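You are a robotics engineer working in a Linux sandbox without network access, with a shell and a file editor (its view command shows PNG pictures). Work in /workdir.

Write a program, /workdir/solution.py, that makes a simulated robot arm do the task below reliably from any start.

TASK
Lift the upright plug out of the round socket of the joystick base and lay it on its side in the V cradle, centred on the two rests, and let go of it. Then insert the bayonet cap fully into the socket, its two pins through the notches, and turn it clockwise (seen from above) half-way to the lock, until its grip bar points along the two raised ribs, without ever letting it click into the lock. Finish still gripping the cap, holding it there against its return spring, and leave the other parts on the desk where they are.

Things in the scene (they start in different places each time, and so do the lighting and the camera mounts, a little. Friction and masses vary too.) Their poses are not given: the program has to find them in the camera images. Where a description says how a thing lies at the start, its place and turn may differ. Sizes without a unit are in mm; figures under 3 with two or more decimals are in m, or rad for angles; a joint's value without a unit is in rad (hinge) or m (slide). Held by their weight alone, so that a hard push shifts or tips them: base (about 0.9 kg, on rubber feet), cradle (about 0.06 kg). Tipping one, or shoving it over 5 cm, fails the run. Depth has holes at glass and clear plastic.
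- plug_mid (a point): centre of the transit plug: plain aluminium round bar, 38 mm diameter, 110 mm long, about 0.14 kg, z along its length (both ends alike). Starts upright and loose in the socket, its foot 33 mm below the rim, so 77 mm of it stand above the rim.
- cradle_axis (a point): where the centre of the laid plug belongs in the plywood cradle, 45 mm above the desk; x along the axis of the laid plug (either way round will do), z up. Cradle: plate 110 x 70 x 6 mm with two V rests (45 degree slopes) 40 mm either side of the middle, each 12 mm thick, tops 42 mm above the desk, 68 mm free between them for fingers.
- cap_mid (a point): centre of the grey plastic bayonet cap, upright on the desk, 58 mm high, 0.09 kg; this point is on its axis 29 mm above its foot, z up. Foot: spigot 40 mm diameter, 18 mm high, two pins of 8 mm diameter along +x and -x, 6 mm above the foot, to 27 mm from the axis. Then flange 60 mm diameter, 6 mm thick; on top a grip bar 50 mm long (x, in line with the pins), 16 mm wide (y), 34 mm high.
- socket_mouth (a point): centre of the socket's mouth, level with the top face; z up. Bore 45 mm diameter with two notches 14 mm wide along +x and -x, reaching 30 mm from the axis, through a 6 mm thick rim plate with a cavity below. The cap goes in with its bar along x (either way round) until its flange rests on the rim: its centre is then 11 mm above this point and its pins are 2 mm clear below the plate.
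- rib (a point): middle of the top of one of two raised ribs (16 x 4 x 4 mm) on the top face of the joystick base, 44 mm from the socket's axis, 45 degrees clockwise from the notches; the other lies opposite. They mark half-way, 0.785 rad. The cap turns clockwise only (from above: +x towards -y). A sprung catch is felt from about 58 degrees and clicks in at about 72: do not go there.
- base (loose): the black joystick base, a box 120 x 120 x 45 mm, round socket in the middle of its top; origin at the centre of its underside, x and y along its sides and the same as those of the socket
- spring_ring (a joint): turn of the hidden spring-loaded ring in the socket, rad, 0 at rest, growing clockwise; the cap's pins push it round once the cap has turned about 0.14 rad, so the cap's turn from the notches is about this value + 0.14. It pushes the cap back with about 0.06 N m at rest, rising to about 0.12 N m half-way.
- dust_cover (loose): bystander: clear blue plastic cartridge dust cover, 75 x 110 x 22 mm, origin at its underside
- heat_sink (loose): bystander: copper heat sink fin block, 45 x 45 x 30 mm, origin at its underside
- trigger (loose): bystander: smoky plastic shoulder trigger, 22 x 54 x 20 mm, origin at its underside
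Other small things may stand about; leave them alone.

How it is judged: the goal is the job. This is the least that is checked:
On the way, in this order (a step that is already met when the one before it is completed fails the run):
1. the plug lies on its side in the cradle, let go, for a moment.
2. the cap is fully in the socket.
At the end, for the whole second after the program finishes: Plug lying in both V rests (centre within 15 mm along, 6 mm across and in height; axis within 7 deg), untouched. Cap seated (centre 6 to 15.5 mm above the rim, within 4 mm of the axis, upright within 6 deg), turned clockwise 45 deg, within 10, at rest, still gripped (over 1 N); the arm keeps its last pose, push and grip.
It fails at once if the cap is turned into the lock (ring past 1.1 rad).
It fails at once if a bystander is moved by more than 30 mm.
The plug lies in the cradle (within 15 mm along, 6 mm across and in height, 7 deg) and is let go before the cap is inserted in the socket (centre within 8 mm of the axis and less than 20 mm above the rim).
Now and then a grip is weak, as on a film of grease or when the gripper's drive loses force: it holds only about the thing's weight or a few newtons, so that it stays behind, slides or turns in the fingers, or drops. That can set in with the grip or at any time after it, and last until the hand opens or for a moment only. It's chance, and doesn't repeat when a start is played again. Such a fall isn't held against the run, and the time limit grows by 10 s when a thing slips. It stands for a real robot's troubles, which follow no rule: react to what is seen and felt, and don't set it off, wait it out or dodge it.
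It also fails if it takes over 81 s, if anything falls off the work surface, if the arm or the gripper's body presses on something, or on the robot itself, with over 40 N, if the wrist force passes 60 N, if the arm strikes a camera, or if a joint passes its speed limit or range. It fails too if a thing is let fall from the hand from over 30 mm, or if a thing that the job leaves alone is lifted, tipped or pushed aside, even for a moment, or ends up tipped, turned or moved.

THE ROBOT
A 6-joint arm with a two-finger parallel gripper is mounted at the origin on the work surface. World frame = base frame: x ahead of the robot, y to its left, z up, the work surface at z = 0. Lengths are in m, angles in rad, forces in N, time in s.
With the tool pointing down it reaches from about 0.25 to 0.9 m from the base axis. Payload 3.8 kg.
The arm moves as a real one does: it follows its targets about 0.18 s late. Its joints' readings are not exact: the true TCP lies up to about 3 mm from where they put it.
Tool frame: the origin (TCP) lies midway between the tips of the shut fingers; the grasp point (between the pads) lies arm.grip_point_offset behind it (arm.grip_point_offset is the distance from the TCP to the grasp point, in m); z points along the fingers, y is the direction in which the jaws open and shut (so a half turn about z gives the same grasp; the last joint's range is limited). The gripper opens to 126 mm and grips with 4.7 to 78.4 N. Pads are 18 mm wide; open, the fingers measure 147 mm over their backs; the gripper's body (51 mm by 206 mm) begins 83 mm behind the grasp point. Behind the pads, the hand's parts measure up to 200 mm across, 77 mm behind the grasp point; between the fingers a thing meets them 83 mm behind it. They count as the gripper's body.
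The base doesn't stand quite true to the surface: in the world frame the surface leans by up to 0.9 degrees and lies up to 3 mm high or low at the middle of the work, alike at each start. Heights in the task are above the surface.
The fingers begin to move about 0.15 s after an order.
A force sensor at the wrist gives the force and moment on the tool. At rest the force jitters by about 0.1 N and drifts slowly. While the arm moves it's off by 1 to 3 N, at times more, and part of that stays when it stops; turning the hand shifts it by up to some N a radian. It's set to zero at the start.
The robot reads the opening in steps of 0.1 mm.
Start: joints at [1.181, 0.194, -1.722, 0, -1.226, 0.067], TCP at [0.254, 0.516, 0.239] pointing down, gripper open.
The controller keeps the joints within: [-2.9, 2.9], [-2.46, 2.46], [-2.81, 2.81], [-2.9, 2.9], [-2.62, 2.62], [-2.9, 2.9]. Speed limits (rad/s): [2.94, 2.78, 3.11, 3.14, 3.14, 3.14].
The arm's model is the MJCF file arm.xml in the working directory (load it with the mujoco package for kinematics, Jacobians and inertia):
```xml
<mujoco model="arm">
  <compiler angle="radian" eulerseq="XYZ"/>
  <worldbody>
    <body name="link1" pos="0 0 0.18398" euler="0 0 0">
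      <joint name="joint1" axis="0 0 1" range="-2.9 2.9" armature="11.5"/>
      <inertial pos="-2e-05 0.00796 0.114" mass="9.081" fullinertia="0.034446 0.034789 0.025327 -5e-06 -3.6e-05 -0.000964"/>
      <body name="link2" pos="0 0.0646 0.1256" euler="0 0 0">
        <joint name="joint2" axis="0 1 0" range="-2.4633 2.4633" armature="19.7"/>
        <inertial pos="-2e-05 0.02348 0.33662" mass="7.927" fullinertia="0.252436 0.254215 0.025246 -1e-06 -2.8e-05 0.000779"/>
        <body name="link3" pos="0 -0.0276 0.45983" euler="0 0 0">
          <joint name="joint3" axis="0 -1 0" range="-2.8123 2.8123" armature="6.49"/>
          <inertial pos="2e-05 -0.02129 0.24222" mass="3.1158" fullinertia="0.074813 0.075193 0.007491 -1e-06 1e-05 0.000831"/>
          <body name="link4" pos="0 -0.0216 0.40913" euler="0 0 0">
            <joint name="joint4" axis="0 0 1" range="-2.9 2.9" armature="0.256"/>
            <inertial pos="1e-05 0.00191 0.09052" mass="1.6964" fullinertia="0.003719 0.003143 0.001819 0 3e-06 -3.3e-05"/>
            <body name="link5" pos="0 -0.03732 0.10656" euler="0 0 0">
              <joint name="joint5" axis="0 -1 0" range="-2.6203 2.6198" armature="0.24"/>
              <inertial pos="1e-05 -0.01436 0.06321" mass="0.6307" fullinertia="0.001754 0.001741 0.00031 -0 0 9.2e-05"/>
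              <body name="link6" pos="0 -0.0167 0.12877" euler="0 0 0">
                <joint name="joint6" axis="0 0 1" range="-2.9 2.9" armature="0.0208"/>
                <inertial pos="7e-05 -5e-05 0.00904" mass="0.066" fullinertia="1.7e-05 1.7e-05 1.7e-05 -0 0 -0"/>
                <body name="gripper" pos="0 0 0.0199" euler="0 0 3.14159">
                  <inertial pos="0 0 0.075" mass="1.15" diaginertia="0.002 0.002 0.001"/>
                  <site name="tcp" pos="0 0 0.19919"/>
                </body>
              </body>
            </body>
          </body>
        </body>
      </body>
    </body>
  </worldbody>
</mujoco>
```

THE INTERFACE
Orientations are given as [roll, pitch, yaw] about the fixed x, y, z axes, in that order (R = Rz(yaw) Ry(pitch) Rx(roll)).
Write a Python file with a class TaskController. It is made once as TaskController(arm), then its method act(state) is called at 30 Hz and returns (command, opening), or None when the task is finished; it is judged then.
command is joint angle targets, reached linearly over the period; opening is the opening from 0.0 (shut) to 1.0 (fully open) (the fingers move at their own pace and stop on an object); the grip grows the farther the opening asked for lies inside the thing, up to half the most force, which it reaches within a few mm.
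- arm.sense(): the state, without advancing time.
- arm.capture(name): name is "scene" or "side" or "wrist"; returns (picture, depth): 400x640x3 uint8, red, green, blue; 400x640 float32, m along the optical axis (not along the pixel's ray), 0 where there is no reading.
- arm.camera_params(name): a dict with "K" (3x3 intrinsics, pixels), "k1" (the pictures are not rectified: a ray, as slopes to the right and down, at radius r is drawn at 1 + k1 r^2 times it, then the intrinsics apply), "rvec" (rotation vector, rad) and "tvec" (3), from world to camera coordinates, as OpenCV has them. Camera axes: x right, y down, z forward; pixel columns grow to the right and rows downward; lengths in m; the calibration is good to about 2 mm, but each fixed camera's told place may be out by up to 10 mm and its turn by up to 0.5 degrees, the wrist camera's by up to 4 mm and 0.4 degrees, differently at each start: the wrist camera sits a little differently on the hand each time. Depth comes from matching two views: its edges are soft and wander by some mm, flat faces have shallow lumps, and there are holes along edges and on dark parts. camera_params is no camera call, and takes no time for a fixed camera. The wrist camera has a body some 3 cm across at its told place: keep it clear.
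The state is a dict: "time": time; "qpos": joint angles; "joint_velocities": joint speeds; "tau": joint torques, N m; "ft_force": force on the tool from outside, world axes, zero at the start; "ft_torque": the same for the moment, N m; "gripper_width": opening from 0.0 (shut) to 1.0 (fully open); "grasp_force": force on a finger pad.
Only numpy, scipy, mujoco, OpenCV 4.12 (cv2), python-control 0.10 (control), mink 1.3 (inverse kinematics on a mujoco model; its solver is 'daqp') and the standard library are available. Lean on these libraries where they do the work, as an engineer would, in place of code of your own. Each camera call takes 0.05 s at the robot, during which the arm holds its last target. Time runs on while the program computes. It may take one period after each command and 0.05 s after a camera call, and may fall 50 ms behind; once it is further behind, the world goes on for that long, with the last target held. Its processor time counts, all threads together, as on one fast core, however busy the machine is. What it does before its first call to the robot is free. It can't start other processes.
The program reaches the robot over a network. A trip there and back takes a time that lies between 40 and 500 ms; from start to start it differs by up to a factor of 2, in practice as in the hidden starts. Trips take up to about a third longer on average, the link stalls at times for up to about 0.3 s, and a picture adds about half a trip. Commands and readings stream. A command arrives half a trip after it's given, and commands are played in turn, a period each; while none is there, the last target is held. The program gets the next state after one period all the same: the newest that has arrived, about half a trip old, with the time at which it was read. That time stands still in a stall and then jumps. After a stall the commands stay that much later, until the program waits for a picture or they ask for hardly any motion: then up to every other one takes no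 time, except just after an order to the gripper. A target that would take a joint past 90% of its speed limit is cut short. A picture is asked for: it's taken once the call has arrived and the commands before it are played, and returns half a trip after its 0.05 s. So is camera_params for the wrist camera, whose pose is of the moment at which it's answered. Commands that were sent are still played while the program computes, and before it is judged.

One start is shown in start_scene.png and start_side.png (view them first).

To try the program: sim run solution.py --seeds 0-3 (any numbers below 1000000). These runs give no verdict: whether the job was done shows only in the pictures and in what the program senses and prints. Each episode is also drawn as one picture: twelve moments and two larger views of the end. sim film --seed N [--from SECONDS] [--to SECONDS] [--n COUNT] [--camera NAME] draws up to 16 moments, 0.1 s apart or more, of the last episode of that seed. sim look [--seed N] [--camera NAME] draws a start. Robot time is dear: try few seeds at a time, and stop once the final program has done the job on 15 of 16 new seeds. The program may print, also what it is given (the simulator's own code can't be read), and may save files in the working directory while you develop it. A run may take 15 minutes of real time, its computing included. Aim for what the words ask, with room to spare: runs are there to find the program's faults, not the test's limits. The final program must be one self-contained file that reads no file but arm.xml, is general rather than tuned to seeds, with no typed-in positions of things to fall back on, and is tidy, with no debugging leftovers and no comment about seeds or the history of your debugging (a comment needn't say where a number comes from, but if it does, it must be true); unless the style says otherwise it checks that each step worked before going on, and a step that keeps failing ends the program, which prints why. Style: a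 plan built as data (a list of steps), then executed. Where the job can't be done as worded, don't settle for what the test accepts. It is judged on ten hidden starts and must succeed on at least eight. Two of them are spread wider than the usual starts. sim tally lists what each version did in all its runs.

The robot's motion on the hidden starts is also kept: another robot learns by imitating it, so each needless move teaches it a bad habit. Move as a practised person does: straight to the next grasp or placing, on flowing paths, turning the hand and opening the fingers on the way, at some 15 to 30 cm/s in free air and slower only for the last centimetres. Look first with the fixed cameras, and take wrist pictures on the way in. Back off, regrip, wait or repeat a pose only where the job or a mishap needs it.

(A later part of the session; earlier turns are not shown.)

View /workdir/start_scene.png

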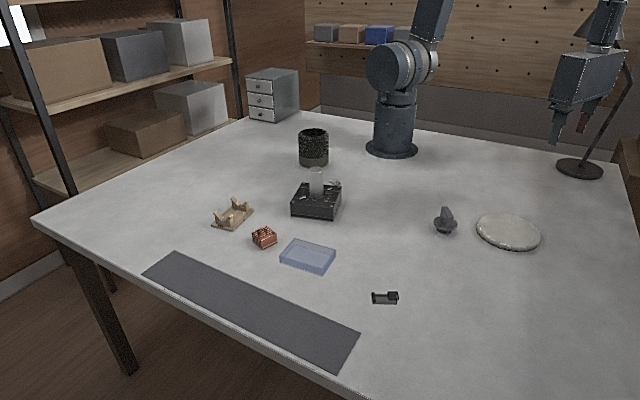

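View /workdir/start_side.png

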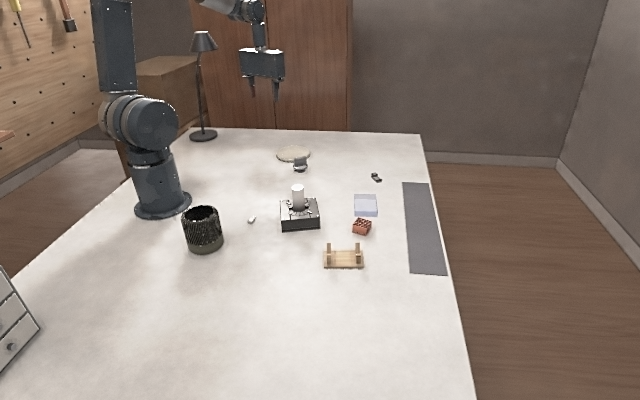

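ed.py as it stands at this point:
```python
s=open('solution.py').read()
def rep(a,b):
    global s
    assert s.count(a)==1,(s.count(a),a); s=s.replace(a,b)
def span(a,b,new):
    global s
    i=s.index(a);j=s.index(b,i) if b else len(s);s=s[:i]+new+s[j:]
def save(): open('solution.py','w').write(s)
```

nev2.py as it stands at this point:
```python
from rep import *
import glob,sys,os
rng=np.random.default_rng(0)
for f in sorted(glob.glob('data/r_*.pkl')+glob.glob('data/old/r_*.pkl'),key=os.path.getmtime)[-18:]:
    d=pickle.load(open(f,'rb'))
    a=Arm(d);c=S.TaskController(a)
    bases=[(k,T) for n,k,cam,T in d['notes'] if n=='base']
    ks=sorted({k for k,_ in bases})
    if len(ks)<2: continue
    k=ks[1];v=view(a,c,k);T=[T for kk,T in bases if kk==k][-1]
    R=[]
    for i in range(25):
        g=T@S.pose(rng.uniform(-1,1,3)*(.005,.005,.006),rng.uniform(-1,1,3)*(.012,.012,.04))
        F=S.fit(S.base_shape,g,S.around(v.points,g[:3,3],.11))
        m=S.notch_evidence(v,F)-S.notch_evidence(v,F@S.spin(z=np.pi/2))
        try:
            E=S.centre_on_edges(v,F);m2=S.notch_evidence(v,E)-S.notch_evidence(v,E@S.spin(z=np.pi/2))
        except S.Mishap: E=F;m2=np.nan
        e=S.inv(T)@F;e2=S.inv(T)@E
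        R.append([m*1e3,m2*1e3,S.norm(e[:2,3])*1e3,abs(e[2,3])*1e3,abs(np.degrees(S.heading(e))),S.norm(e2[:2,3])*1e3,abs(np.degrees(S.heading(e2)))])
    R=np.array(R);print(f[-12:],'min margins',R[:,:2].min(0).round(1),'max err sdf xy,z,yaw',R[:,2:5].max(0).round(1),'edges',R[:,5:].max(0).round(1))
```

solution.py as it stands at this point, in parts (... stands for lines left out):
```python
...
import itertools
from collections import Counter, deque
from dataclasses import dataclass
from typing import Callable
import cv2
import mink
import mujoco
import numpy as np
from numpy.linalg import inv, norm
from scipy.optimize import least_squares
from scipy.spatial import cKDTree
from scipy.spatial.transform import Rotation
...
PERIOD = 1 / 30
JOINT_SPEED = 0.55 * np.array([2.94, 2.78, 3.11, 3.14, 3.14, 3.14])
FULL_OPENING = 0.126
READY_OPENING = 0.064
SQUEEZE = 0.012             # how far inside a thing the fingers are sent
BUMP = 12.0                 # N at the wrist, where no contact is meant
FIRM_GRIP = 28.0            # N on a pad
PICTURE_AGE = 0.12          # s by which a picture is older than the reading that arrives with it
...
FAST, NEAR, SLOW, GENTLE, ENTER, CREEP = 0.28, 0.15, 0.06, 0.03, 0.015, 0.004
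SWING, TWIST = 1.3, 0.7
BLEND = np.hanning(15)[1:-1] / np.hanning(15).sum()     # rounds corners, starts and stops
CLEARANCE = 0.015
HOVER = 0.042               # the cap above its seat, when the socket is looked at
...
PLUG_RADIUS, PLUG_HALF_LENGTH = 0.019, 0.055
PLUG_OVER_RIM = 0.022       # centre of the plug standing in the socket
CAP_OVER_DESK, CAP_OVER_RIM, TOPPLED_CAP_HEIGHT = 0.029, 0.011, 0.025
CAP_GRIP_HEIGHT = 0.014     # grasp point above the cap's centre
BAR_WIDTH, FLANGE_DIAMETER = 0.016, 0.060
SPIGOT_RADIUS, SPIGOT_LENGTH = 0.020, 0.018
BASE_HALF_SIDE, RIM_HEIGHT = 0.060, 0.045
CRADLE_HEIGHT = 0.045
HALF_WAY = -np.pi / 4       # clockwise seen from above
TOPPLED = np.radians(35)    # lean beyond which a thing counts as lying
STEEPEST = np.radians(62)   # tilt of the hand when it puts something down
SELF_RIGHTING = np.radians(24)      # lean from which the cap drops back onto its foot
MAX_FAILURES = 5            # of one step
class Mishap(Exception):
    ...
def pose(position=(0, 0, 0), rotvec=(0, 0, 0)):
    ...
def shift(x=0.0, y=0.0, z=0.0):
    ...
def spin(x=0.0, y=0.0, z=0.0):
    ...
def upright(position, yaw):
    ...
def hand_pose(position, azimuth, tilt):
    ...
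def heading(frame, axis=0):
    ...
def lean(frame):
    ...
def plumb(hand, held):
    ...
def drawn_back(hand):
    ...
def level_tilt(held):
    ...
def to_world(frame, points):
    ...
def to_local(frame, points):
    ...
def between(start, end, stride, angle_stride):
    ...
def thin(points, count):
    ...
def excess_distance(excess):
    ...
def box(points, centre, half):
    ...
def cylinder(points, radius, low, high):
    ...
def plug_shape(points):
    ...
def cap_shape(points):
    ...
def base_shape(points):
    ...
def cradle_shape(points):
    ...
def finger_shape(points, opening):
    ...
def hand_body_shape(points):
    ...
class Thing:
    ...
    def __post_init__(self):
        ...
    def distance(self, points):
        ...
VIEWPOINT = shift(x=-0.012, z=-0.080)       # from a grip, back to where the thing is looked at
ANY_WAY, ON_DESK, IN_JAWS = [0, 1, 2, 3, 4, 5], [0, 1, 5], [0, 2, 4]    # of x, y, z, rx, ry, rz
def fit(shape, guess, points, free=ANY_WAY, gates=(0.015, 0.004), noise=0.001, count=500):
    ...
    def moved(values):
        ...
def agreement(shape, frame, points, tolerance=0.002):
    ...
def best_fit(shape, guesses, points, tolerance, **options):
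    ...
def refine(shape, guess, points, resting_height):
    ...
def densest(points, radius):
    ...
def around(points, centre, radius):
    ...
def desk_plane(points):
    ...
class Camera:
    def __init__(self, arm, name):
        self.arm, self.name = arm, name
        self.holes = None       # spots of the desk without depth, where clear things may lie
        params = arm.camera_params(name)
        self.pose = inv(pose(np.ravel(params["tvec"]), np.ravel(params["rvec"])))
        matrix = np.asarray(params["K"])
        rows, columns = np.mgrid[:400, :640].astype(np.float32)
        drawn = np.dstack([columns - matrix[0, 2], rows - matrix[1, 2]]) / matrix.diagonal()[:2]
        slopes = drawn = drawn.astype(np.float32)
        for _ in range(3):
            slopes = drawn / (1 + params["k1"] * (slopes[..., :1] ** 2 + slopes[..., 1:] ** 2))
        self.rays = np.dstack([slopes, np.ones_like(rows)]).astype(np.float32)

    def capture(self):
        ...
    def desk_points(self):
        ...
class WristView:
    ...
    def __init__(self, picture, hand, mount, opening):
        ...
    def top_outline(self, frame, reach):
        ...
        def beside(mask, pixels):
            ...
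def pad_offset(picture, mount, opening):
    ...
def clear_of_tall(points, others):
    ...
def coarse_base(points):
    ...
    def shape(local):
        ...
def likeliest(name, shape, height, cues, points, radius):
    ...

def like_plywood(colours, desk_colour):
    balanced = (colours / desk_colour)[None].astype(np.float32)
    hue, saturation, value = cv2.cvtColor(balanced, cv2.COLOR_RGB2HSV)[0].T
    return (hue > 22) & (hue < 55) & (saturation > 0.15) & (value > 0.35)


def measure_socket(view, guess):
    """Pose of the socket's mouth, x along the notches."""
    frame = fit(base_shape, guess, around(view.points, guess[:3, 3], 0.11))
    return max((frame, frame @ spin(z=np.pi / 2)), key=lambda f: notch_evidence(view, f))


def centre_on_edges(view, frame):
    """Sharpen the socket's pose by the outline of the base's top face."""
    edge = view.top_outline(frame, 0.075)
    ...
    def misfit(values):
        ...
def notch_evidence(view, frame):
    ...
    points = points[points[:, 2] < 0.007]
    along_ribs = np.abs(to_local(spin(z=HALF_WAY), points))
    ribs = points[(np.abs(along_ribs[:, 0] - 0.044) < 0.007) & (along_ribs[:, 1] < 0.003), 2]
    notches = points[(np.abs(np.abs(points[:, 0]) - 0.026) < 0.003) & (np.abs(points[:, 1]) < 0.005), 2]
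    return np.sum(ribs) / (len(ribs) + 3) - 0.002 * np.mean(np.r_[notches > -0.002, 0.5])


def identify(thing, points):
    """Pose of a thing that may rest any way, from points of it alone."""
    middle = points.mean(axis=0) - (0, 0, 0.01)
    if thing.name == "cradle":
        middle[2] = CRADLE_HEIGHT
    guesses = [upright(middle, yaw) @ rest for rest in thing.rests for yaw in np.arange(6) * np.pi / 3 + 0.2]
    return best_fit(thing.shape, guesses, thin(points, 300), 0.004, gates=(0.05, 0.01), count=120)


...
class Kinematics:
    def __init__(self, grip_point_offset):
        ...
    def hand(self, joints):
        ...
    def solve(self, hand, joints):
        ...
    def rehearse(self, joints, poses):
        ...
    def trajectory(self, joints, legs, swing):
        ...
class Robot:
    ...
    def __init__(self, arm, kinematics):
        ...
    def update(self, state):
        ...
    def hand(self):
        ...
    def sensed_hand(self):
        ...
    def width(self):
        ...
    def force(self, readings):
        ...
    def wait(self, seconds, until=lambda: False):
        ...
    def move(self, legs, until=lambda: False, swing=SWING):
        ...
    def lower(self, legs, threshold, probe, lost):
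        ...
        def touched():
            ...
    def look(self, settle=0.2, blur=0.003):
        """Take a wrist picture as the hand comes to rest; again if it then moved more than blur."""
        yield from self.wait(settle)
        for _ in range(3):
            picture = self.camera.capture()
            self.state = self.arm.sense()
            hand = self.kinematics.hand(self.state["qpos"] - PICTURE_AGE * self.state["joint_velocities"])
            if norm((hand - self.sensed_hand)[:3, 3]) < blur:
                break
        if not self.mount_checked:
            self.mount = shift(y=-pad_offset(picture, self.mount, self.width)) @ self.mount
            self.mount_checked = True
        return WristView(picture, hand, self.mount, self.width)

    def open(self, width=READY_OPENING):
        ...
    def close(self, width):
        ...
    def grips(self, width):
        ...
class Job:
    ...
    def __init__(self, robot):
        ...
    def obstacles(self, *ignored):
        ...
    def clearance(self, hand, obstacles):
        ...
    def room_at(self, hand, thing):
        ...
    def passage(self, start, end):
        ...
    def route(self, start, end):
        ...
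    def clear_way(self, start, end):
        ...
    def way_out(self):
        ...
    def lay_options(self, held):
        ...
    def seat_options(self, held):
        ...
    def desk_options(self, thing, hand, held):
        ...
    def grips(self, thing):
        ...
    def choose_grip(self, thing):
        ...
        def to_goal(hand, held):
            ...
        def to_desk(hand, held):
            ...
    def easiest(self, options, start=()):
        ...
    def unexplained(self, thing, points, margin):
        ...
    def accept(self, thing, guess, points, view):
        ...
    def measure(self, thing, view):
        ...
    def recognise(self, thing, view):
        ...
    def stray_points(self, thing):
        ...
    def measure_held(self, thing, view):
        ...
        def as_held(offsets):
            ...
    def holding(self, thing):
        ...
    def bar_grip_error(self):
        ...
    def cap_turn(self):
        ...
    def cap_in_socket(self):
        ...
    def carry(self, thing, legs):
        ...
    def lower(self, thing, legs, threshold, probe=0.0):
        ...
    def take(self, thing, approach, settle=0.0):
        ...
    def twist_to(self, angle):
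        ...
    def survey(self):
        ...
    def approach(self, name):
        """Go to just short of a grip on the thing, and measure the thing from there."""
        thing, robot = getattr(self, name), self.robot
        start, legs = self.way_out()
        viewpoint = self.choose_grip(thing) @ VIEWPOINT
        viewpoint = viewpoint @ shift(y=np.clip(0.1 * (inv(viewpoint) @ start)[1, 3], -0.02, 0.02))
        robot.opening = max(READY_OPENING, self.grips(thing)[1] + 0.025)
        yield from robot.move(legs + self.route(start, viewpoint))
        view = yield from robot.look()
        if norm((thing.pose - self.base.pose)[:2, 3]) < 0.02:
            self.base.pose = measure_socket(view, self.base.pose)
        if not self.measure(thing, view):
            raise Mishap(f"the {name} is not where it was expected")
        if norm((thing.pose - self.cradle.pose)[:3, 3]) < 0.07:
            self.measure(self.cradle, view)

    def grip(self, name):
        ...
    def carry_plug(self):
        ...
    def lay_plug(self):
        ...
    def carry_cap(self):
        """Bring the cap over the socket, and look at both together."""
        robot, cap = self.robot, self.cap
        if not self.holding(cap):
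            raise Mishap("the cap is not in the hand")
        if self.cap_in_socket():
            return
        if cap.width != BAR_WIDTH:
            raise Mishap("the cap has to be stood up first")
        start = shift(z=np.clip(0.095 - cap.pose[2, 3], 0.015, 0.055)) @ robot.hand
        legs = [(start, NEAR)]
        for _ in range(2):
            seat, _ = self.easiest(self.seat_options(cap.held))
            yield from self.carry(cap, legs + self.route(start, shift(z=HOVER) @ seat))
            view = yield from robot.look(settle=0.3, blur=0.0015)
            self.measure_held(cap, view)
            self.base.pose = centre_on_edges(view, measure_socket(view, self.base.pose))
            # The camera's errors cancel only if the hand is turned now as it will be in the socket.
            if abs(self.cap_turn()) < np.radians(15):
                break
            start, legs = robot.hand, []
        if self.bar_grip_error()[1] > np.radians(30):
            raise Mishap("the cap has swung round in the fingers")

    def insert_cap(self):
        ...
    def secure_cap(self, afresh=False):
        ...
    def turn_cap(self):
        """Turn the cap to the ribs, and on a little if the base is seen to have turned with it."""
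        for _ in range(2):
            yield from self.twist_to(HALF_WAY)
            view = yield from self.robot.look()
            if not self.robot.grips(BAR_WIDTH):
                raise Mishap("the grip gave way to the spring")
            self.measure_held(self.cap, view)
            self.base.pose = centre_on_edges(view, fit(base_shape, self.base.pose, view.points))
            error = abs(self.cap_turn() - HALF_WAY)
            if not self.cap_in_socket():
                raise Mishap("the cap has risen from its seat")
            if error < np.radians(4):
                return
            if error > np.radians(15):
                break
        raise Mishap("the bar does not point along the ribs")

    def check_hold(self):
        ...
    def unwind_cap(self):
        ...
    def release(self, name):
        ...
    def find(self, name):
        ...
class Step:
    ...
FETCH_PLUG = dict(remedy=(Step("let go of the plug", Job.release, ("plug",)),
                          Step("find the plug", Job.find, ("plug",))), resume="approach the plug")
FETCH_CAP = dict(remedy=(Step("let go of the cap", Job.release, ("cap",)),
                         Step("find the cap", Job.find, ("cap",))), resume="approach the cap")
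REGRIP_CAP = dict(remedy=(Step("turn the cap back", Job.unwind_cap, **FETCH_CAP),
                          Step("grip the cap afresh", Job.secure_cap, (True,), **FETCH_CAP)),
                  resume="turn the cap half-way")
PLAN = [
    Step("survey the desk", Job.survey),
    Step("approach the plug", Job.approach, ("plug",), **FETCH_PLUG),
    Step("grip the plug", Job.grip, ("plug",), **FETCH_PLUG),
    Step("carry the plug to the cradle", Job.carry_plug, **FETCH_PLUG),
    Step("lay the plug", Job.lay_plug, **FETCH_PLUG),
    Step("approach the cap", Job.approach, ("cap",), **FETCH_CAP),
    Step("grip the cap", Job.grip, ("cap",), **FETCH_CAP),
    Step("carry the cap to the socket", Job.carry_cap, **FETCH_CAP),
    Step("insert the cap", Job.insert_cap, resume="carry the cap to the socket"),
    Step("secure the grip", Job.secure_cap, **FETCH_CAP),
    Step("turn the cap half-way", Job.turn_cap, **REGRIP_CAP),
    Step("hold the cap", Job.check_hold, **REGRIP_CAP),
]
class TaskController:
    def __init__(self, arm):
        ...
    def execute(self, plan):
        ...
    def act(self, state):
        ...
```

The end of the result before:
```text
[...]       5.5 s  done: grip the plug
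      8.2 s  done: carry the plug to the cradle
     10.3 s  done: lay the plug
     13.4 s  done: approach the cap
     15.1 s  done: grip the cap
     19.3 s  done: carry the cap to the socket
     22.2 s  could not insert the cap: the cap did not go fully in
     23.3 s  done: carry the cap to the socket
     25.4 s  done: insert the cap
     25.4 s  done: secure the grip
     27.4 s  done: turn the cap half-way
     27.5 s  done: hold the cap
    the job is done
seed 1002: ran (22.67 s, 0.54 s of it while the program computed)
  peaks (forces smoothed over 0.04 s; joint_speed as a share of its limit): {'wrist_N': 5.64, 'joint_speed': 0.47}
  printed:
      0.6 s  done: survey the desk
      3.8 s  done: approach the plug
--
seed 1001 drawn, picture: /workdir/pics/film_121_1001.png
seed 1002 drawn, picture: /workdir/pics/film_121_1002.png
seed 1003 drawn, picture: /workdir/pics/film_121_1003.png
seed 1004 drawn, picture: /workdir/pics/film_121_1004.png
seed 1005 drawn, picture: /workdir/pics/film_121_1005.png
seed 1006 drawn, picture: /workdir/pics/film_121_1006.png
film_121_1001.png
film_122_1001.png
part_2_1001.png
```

```bash
cd /workdir && cat > e.py <<'E'
from ed import *
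rep('''def measure_socket(view, guess):
    """Pose of the socket's mouth, x along the notches."""
    frame = fit(base_shape, guess, around(view.points, guess[:3, 3], 0.11))
    return max((frame, frame @ spin(z=np.pi / 2)), key=lambda f: notch_evidence(view, f))
''','''def measure_socket(view, guess):
    """Pose of the socket's mouth. Seen from straight above, it is only rough sideways."""
    return fit(base_shape, guess, around(view.points, guess[:3, 3], 0.11))
''')
rep('''def identify(thing, points):''','''def along_notches(view, frame):
    """The square base's pose, given a quarter turn if that is needed to put x along the notches."""
    return max((frame, frame @ spin(z=np.pi / 2)), key=lambda f: notch_evidence(view, f))


def identify(thing, points):''')
rep('''            self.base.pose = measure_socket(view, self.base.pose)
''','''            self.base.pose = measure_socket(view, self.base.pose)
            if thing is self.plug:
                self.base.pose = along_notches(view, self.base.pose)
''')
rep('''        for _ in range(2):
            seat, _ =''','''        for _ in range(3):
            seat, _ =''')
rep('''            self.base.pose = centre_on_edges(view, measure_socket(view, self.base.pose))
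''','''            self.base.pose = along_notches(view, centre_on_edges(view, measure_socket(view, self.base.pose)))
''')
rep('''            start, legs = robot.hand, []
''','''            start, legs = robot.hand, []
        else:
            raise Mishap("the pins do not come into line with the notches")
''')
rep("centre_on_edges(view, fit(base_shape, self.base.pose, view.points))","centre_on_edges(view, measure_socket(view, self.base.pose))")
save()
E
python e.py; diff v_prev.py solution.py
sed -e 's/k=ks\[1\]/k=ks[0]/; s/if len(ks)<2: continue/if not ks: continue/; s/\[-18:\]/[-48:]/; s/range(25)/range(8)/; s/(.005,.005,.006)/(.008,.008,.008)/; s/(.012,.012,.04)/(.015,.015,.1)/' nev2.py > nev3.py; python nev3.py
```

```text
399,401c399,400
<     """Pose of the socket's mouth, x along the notches."""
<     frame = fit(base_shape, guess, around(view.points, guess[:3, 3], 0.11))
<     return max((frame, frame @ spin(z=np.pi / 2)), key=lambda f: notch_evidence(view, f))
---
>     """Pose of the socket's mouth. Seen from straight above, it is only rough sideways."""
>     return fit(base_shape, guess, around(view.points, guess[:3, 3], 0.11))
430a430,434
> def along_notches(view, frame):
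>     """The square base's pose, given a quarter turn if that is needed to put x along the notches."""
>     return max((frame, frame @ spin(z=np.pi / 2)), key=lambda f: notch_evidence(view, f))
> 
> 
954a959,960
>             if thing is self.plug:
>                 self.base.pose = along_notches(view, self.base.pose)
1009c1015
<         for _ in range(2):
---
>         for _ in range(3):
1014c1020
<             self.base.pose = centre_on_edges(view, measure_socket(view, self.base.pose))
---
>             self.base.pose = along_notches(view, centre_on_edges(view, measure_socket(view, self.base.pose)))
1018a1025,1026
>         else:
>             raise Mishap("the pins do not come into line with the notches")
1061c1069
<             self.base.pose = centre_on_edges(view, fit(base_shape, self.base.pose, view.points))
---
>             self.base.pose = centre_on_edges(view, measure_socket(view, self.base.pose))
a/r_4776.pkl min margins [1.9 3.4] max err sdf xy,z,yaw [5. 0. 4.] edges [0.1 0.1]
a/r_4775.pkl min margins [3.2 3.2] max err sdf xy,z,yaw [2.9 0.1 0.6] edges [0.1 0. ]
a/r_6637.pkl min margins [1.8 3.3] max err sdf xy,z,yaw [4.2 0.  3.1] edges [0. 0.]
a/r_6641.pkl min margins [3.1 2.7] max err sdf xy,z,yaw [3.2 0.  0.2] edges [0. 0.]
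a/r_6642.pkl min margins [3.1 3. ] max err sdf xy,z,yaw [3.7 0.  1. ] edges [0. 0.]
a/r_6639.pkl min margins [4.2 3.5] max err sdf xy,z,yaw [2.7 0.  1.6] edges [0. 0.]
/r_10974.pkl min margins [3.1 2.7] max err sdf xy,z,yaw [3.2 0.  0.3] edges [0.  0.1]
/r_10973.pkl min margins [3.7 3.5] max err sdf xy,z,yaw [2.8 0.  1.6] edges [0. 0.]
/r_10980.pkl min margins [3.9 3.3] max err sdf xy,z,yaw [2.3 0.  0.4] edges [0. 0.]
/r_10977.pkl min margins [3.7 4.1] max err sdf xy,z,yaw [3.4 0.1 0.7] edges [0. 0.]
/r_12912.pkl min margins [3.  3.6] max err sdf xy,z,yaw [3.2 0.  0.3] edges [0. 0.]
/r_17856.pkl min margins [1.8 4. ] max err sdf xy,z,yaw [0.6 0.  5.3] edges [4.7 1.6]
/r_17857.pkl min margins [3.6 3.9] max err sdf xy,z,yaw [1.1 0.  2.6] edges [3.8 1.3]
/r_17855.pkl min margins [3.4 3.6] max err sdf xy,z,yaw [0.7 0.  0.4] edges [2.9 0.7]
/r_17852.pkl min margins [3.6 3.3] max err sdf xy,z,yaw [3.  0.  0.1] edges [2.5 0.4]
/r_18991.pkl min margins [3.4 2.5] max err sdf xy,z,yaw [3.4 0.1 0.2] edges [2.9 0.7]
/r_18994.pkl min margins [2.8 2.7] max err sdf xy,z,yaw [1.7 0.  0.5] edges [3.1 0.6]
/r_24208.pkl min margins [2.7 3.4] max err sdf xy,z,yaw [2.1 0.  0.6] edges [2.9 0.8]
/r_25242.pkl min margins [3.2 3.6] max err sdf xy,z,yaw [2.9 0.  0.4] edges [2.8 0.5]
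/r_26759.pkl min margins [3.1 3.8] max err sdf xy,z,yaw [2.7 0.  0.5] edges [3.1 0.6]
/r_27967.pkl min margins [3.4 2.5] max err sdf xy,z,yaw [1.2 0.  0.3] edges [2.6 0.6]
/r_29102.pkl min margins [3.4 3.8] max err sdf xy,z,yaw [3.1 0.  0.4] edges [3.1 0.6]
/r_29964.pkl min margins [2.4 3.2] max err sdf xy,z,yaw [1.4 0.  0.2] edges [4.3 0.5]
/r_31459.pkl min margins [3.4 3.6] max err sdf xy,z,yaw [0.4 0.  0.4] edges [3.2 0.6]
ta/r_409.pkl min margins [4.4 3.6] max err sdf xy,z,yaw [0.6 0.  0.2] edges [1.8 0.9]
a/r_2420.pkl min margins [3.4 3.8] max err sdf xy,z,yaw [2.7 0.  0.5] edges [3.1 0.6]
a/r_4152.pkl min margins [3.2 3.6] max err sdf xy,z,yaw [4.5 0.  0.3] edges [2.9 0.5]
a/r_5109.pkl min margins [2.4 2.8] max err sdf xy,z,yaw [4.9 0.  0.4] edges [3.  1.2]
a/r_6773.pkl min margins [3.3 3.3] max err sdf xy,z,yaw [1.7 0.  0.3] edges [2.  0.5]
a/r_7684.pkl min margins [3.3 3.2] max err sdf xy,z,yaw [0.4 0.  0.1] edges [3.1 0.4]
a/r_8640.pkl min margins [3.8 3.4] max err sdf xy,z,yaw [2.6 0.  0.5] edges [2.9 0.2]
/r_10152.pkl min margins [4.  3.3] max err sdf xy,z,yaw [1.9 0.1 0.5] edges [2.6 1. ]
/r_11315.pkl min margins [2.5 3.1] max err sdf xy,z,yaw [1.4 0.  0.1] edges [3.4 0.1]
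/r_11314.pkl min margins [3.6 3.1] max err sdf xy,z,yaw [3.  0.  0.1] edges [2.5 0.4]
/r_11313.pkl min margins [2.6 3.7] max err sdf xy,z,yaw [0.7 0.  0.7] edges [5.3 2. ]
/r_11312.pkl min margins [3.6 3.6] max err sdf xy,z,yaw [0.9 0.  0.4] edges [2.9 0.8]
/r_12985.pkl min margins [2.8 2.8] max err sdf xy,z,yaw [1.1 0.  0.3] edges [3.6 0.6]
/r_13058.pkl min margins [2.6 2.7] max err sdf xy,z,yaw [3.8 0.  0.1] edges [2.8 0.7]
/r_13055.pkl min margins [3.4 3.4] max err sdf xy,z,yaw [2.7 0.  0.2] edges [2.7 1.5]
/r_13075.pkl min margins [2.4 3. ] max err sdf xy,z,yaw [6.5 0.  0.8] edges [4.7 0.4]
/r_19566.pkl min margins [2.8 4.3] max err sdf xy,z,yaw [0.8 0.  0.3] edges [4.3 1.5]
/r_19562.pkl min margins [3.2 3. ] max err sdf xy,z,yaw [2.4 0.  0.2] edges [2.2 0.1]
/r_19563.pkl min margins [2.9 2.7] max err sdf xy,z,yaw [3.6 0.1 0.1] edges [2.8 0.7]
/r_19564.pkl min margins [2.8 2.6] max err sdf xy,z,yaw [1.8 0.  0.2] edges [2.7 0.2]
/r_26420.pkl min margins [3.5 4.5] max err sdf xy,z,yaw [1.9 0.  2.9] edges [1.8 2.5]
/r_27577.pkl min margins [3.9 3.6] max err sdf xy,z,yaw [0.8 0.  0.1] edges [1.7 0.2]
/r_14065.pkl min margins [2.7 3.9] max err sdf xy,z,yaw [4.7 0.  0.4] edges [3.6 0.3]
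```

```bash
cd /workdir && sim run solution.py --seeds 2000-2015 > final2.txt 2>&1; grep -E "^seed .*: |peaks|could not|giving|weak|job is done|Error|Trace" final2.txt; grep drawn final2.txt | head -2; sim tally | tail -2
```

```text
seed 2000: ran (23.31 s, 0.57 s of it while the program computed)
  peaks (forces smoothed over 0.04 s; joint_speed as a share of its limit): {'wrist_N': 6.44, 'joint_speed': 0.48}
    the job is done
seed 2001: ran (24.34 s, 0.56 s of it while the program computed)
  peaks (forces smoothed over 0.04 s; joint_speed as a share of its limit): {'wrist_N': 14.47, 'joint_speed': 0.46}
    the job is done
seed 2002: ran (24.17 s, 0.51 s of it while the program computed)
  peaks (forces smoothed over 0.04 s; joint_speed as a share of its limit): {'wrist_N': 9.65, 'joint_speed': 0.54}
    the job is done
seed 2003: ran (23.21 s, 0.57 s of it while the program computed)
  peaks (forces smoothed over 0.04 s; joint_speed as a share of its limit): {'wrist_N': 10.33, 'joint_speed': 0.55}
    the job is done
seed 2004: ran (23.26 s, 0.37 s of it while the program computed)
  peaks (forces smoothed over 0.04 s; joint_speed as a share of its limit): {'wrist_N': 7.89, 'joint_speed': 0.54}
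    the job is done
seed 2005: ran (22.96 s, 0.42 s of it while the program computed)
  peaks (forces smoothed over 0.04 s; joint_speed as a share of its limit): {'wrist_N': 11.67, 'joint_speed': 0.51}
    the job is done
seed 2006: ran (24.1 s, 0.68 s of it while the program computed)
  peaks (forces smoothed over 0.04 s; joint_speed as a share of its limit): {'wrist_N': 7.58, 'joint_speed': 0.51}
    the job is done
seed 2007: ran (23.22 s, 0.59 s of it while the program computed)
  peaks (forces smoothed over 0.04 s; joint_speed as a share of its limit): {'wrist_N': 10.63, 'joint_speed': 0.55}
    the job is done
seed 2008: ran (23.87 s, 0.59 s of it while the program computed)
  peaks (forces smoothed over 0.04 s; joint_speed as a share of its limit): {'wrist_N': 13.02, 'joint_speed': 0.47}
    the job is done
seed 2009: ran (23.85 s, 0.57 s of it while the program computed)
  peaks (forces smoothed over 0.04 s; joint_speed as a share of its limit): {'wrist_N': 5.18, 'joint_speed': 0.48}
    the job is done
seed 2010: ran (23.82 s, 0.57 s of it while the program computed)
  peaks (forces smoothed over 0.04 s; joint_speed as a share of its limit): {'wrist_N': 10.01, 'joint_speed': 0.55}
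    the job is done
seed 2011: ran (22.9 s, 0.49 s of it while the program computed)
  peaks (forces smoothed over 0.04 s; joint_speed as a share of its limit): {'wrist_N': 7.44, 'joint_speed': 0.54}
    the job is done
seed 2012: ran (24.1 s, 0.47 s of it while the program computed)
  peaks (forces smoothed over 0.04 s; joint_speed as a share of its limit): {'wrist_N': 17.32, 'joint_speed': 0.55}
    the job is done
seed 2013: ran (22.65 s, 0.53 s of it while the program computed)
  peaks (forces smoothed over 0.04 s; joint_speed as a share of its limit): {'wrist_N': 15.94, 'joint_speed': 0.53}
    the job is done
seed 2014: ran (25.36 s, 0.53 s of it while the program computed)
  peaks (forces smoothed over 0.04 s; joint_speed as a share of its limit): {'wrist_N': 7.19, 'joint_speed': 0.43}
    the job is done
seed 2015: ran (23.88 s, 0.61 s of it while the program computed)
  peaks (forces smoothed over 0.04 s; joint_speed as a share of its limit): {'wrist_N': 20.88, 'joint_speed': 0.47}
    the job is done
seed 2000 drawn, picture: /workdir/pics/film_138_2000.png
seed 2001 drawn, picture: /workdir/pics/film_138_2001.png
seed 2002 drawn, picture: /workdir/pics/film_138_2002.png
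seed 2003 drawn, picture: /workdir/pics/film_138_2003.png
seed 2004 drawn, picture: /workdir/pics/film_138_2004.png
seed 2005 drawn, picture: /workdir/pics/film_138_2005.png
seed 2006 drawn, picture: /workdir/pics/film_138_2006.png
seed 2007 drawn, picture: /workdir/pics/film_138_2007.png
seed 2008 drawn, picture: /workdir/pics/film_138_2008.png
seed 2009 drawn, picture: /workdir/pics/film_138_2009.png
seed 2010 drawn, picture: /workdir/pics/film_138_2010.png
seed 2011 drawn, picture: /workdir/pics/film_138_2011.png
seed 2012 drawn, picture: /workdir/pics/film_138_2012.png
seed 2013 drawn, picture: /workdir/pics/film_138_2013.png
seed 2014 drawn, picture: /workdir/pics/film_138_2014.png
seed 2015 drawn, picture: /workdir/pics/film_138_2015.png
seed 2000 drawn, picture: /workdir/pics/film_138_2000.png
seed 2001 drawn, picture: /workdir/pics/film_138_2001.png
version 28, dev.py: 1 runs, on seeds 1001; peak wrist force 15 N, highest fall 0 mm, largest shift of a thing to be left alone 0 mm
version 29, solution.py as it stands: 16 runs, on seeds 2000-2015; peak wrist force 21 N, highest fall 1 mm, largest shift of a thing to be left alone 0 mm
```

View /workdir/pics/film_138_2015.png

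```bash
cd /workdir && python -c "
import cv2;print(cv2.imread('pics/film_138_2015.png').shape)"; sim tally
```

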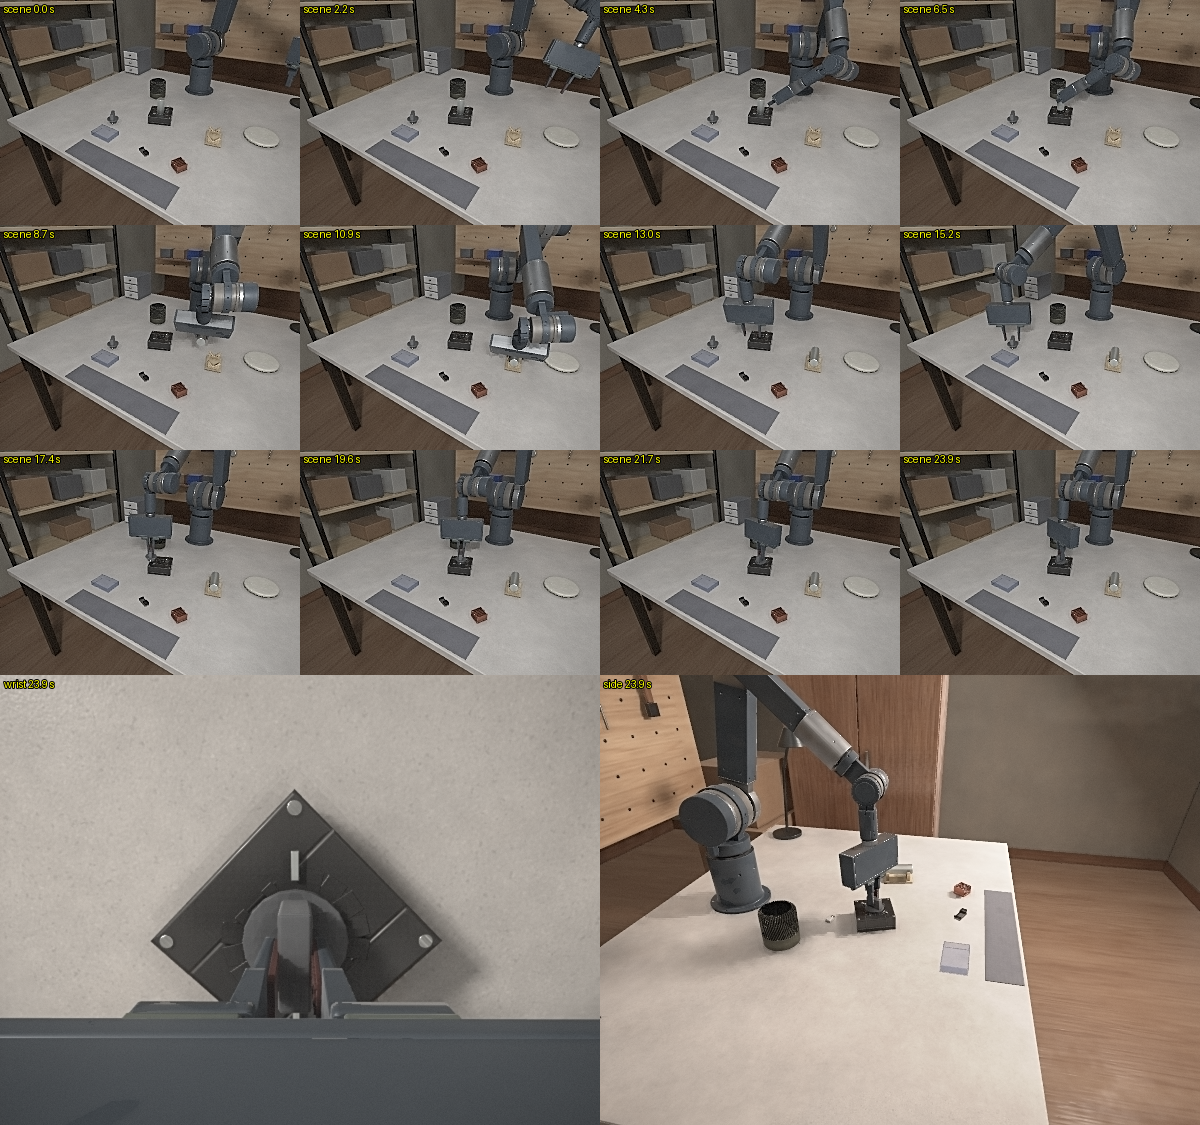

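```text
(1125, 1200, 3)
versions 1-17: 85 runs
version 18, dev.py: 1 runs, on seeds 17; peak wrist force 42 N, highest fall 7 mm, largest shift of a thing to be left alone 0 mm
version 19, dev.py: 1 runs, on seeds 18; peak wrist force 11 N, highest fall 0 mm, largest shift of a thing to be left alone 0 mm
version 20, dev.py: 2 runs, on seeds 16,20; peak wrist force 13 N, highest fall 76 mm, largest shift of a thing to be left alone 0 mm
version 21, dev.py: 1 runs, on seeds 17; peak wrist force 12 N, highest fall 21 mm, largest shift of a thing to be left alone 0 mm
version 22, dev.py: 1 runs, on seeds 19; peak wrist force 9 N, highest fall 43 mm, largest shift of a thing to be left alone 10 mm
version 23, dev.py: 8 runs, on seeds 100-107; peak wrist force 18 N, highest fall 1 mm, largest shift of a thing to be left alone 0 mm
version 24, dev.py: 4 runs, on seeds 101-102,106-107; peak wrist force 20 N, highest fall 0 mm, largest shift of a thing to be left alone 0 mm
version 25, dev.py: 1 runs, on seeds 21; peak wrist force 13 N, highest fall 0 mm, largest shift of a thing to be left alone 0 mm
version 26, dev.py: 1 runs, on seeds 22; peak wrist force 17 N, highest fall 0 mm, largest shift of a thing to be left alone 0 mm
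version 27, solution.py: 16 runs, on seeds 1000-1015; peak wrist force 42 N, highest fall 1 mm, largest shift of a thing to be left alone 0 mm
version 28, dev.py: 1 runs, on seeds 1001; peak wrist force 15 N, highest fall 0 mm, largest shift of a thing to be left alone 0 mm
version 29, solution.py as it stands: 16 runs, on seeds 2000-2015; peak wrist force 21 N, highest fall 1 mm, largest shift of a thing to be left alone 0 mm
```

```bash
cd /workdir && python -c "
import cv2,numpy as np
o=[]
for s in range(2000,2016):
    a=cv2.imread(f'pics/film_138_{s}.png')
    w=a[775:1035,140:460]; c=cv2.resize(a[520:650,1000:1200],(400,260),interpolation=cv2.INTER_CUBIC)
    t=np.hstack([w[:,30:290],c[:,40:]]);cv2.putText(t,str(s),(4,18),0,.6,(0,255,255),2);o.append(t)
cv2.imwrite('m.png',np.vstack([np.hstack(o[i:i+4]) for i in range(0,16,4)]))"; python -m pyflakes solution.py 2>&1 | head; grep -n -i "seed\|debug\|open(" solution.py; awk 'length>120' solution.py
```

View /workdir/m.png

```text
606:    def open(self, width=READY_OPENING):
621:            yield from self.open(width + 0.025)
996:        yield from robot.open()
1054:        yield from robot.open(0.04)
1102:        yield from robot.open(max(READY_OPENING, robot.width + 0.025))
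```

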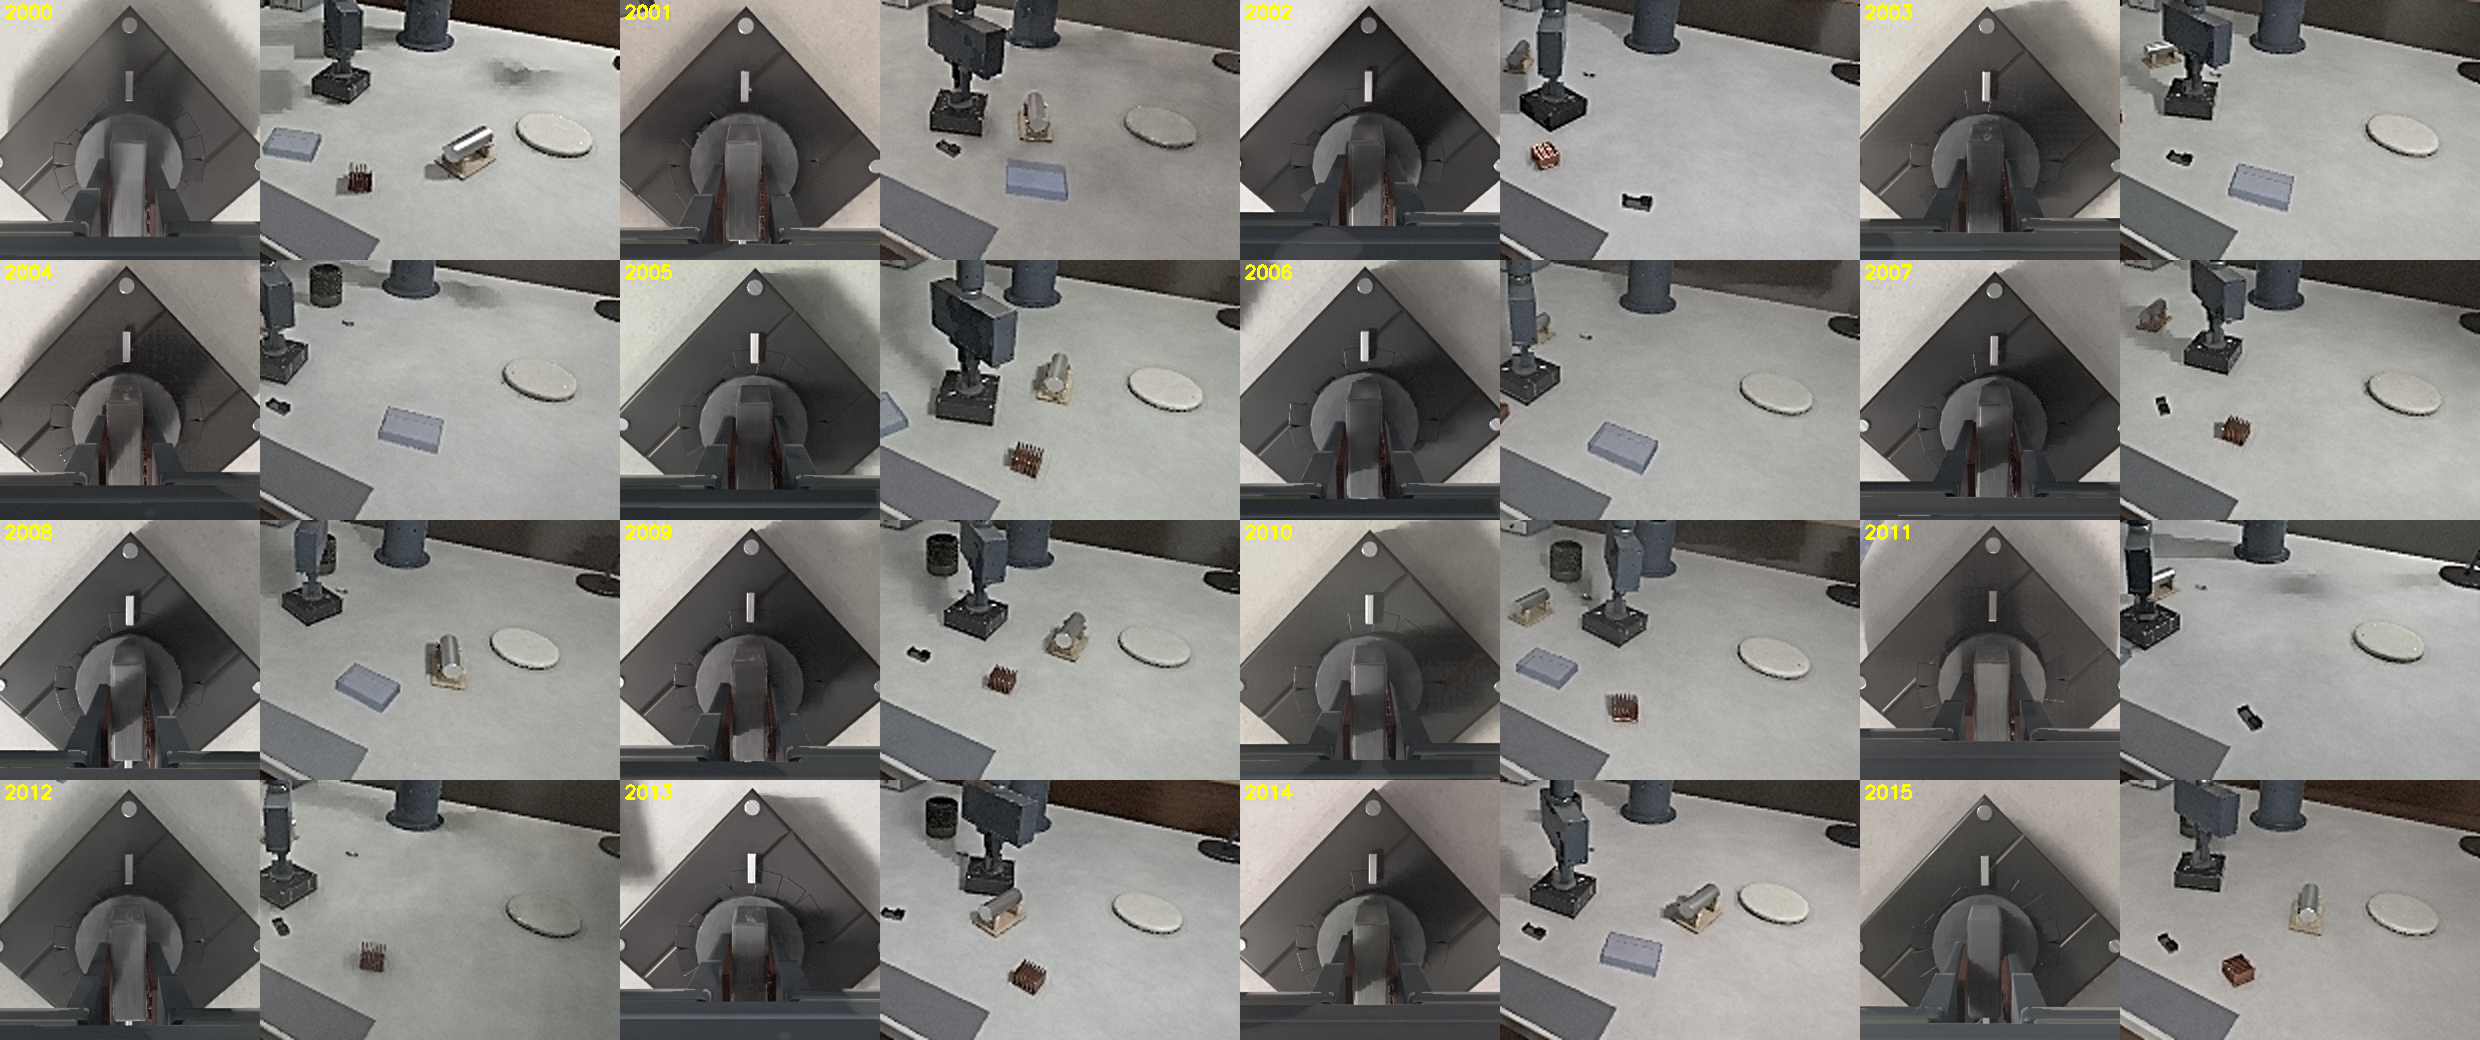

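```bash
cd /workdir && python -c "
import cv2,numpy as np
o=[cv2.resize(cv2.imread(f'pics/film_138_{s}.png')[780:1080,700:1100],None,fx=2,fy=2,interpolation=cv2.INTER_CUBIC) for s in (2004,2006,2011,2012)]
cv2.imwrite('m.png',np.vstack([np.hstack(o[:2]),np.hstack(o[2:])]))"
```

View /workdir/m.png

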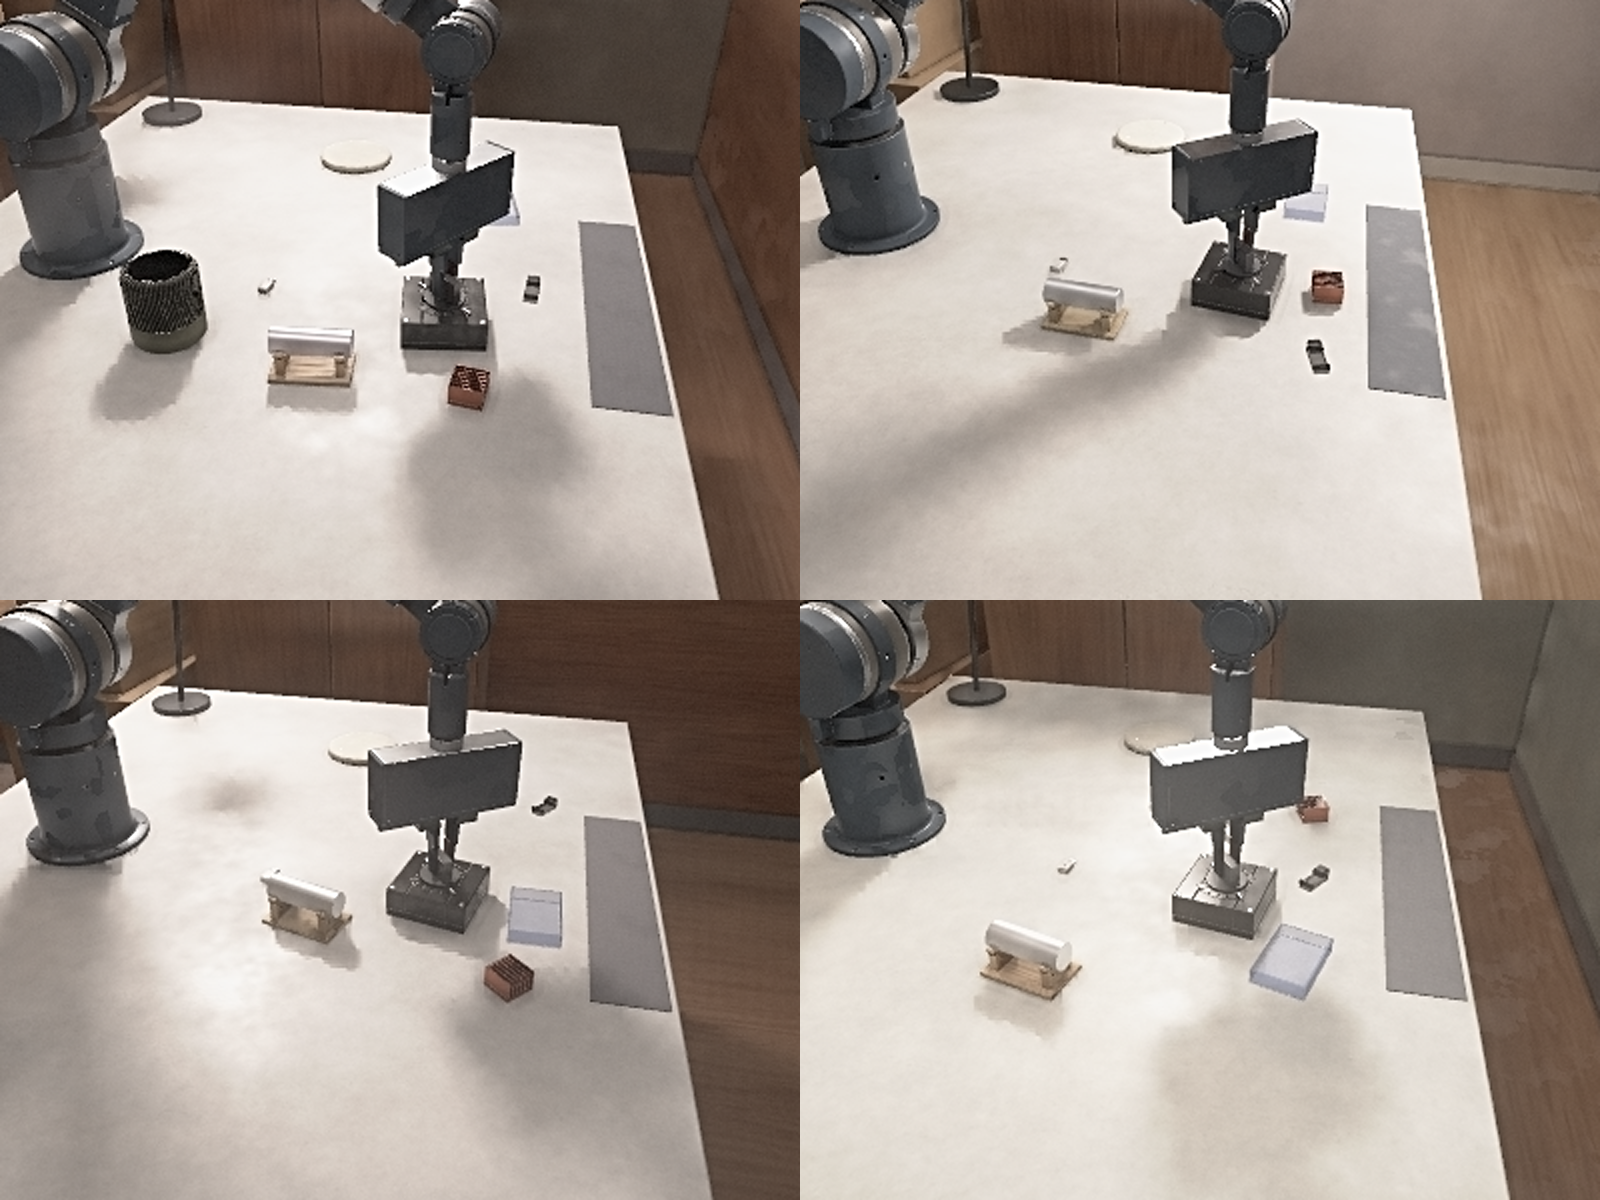

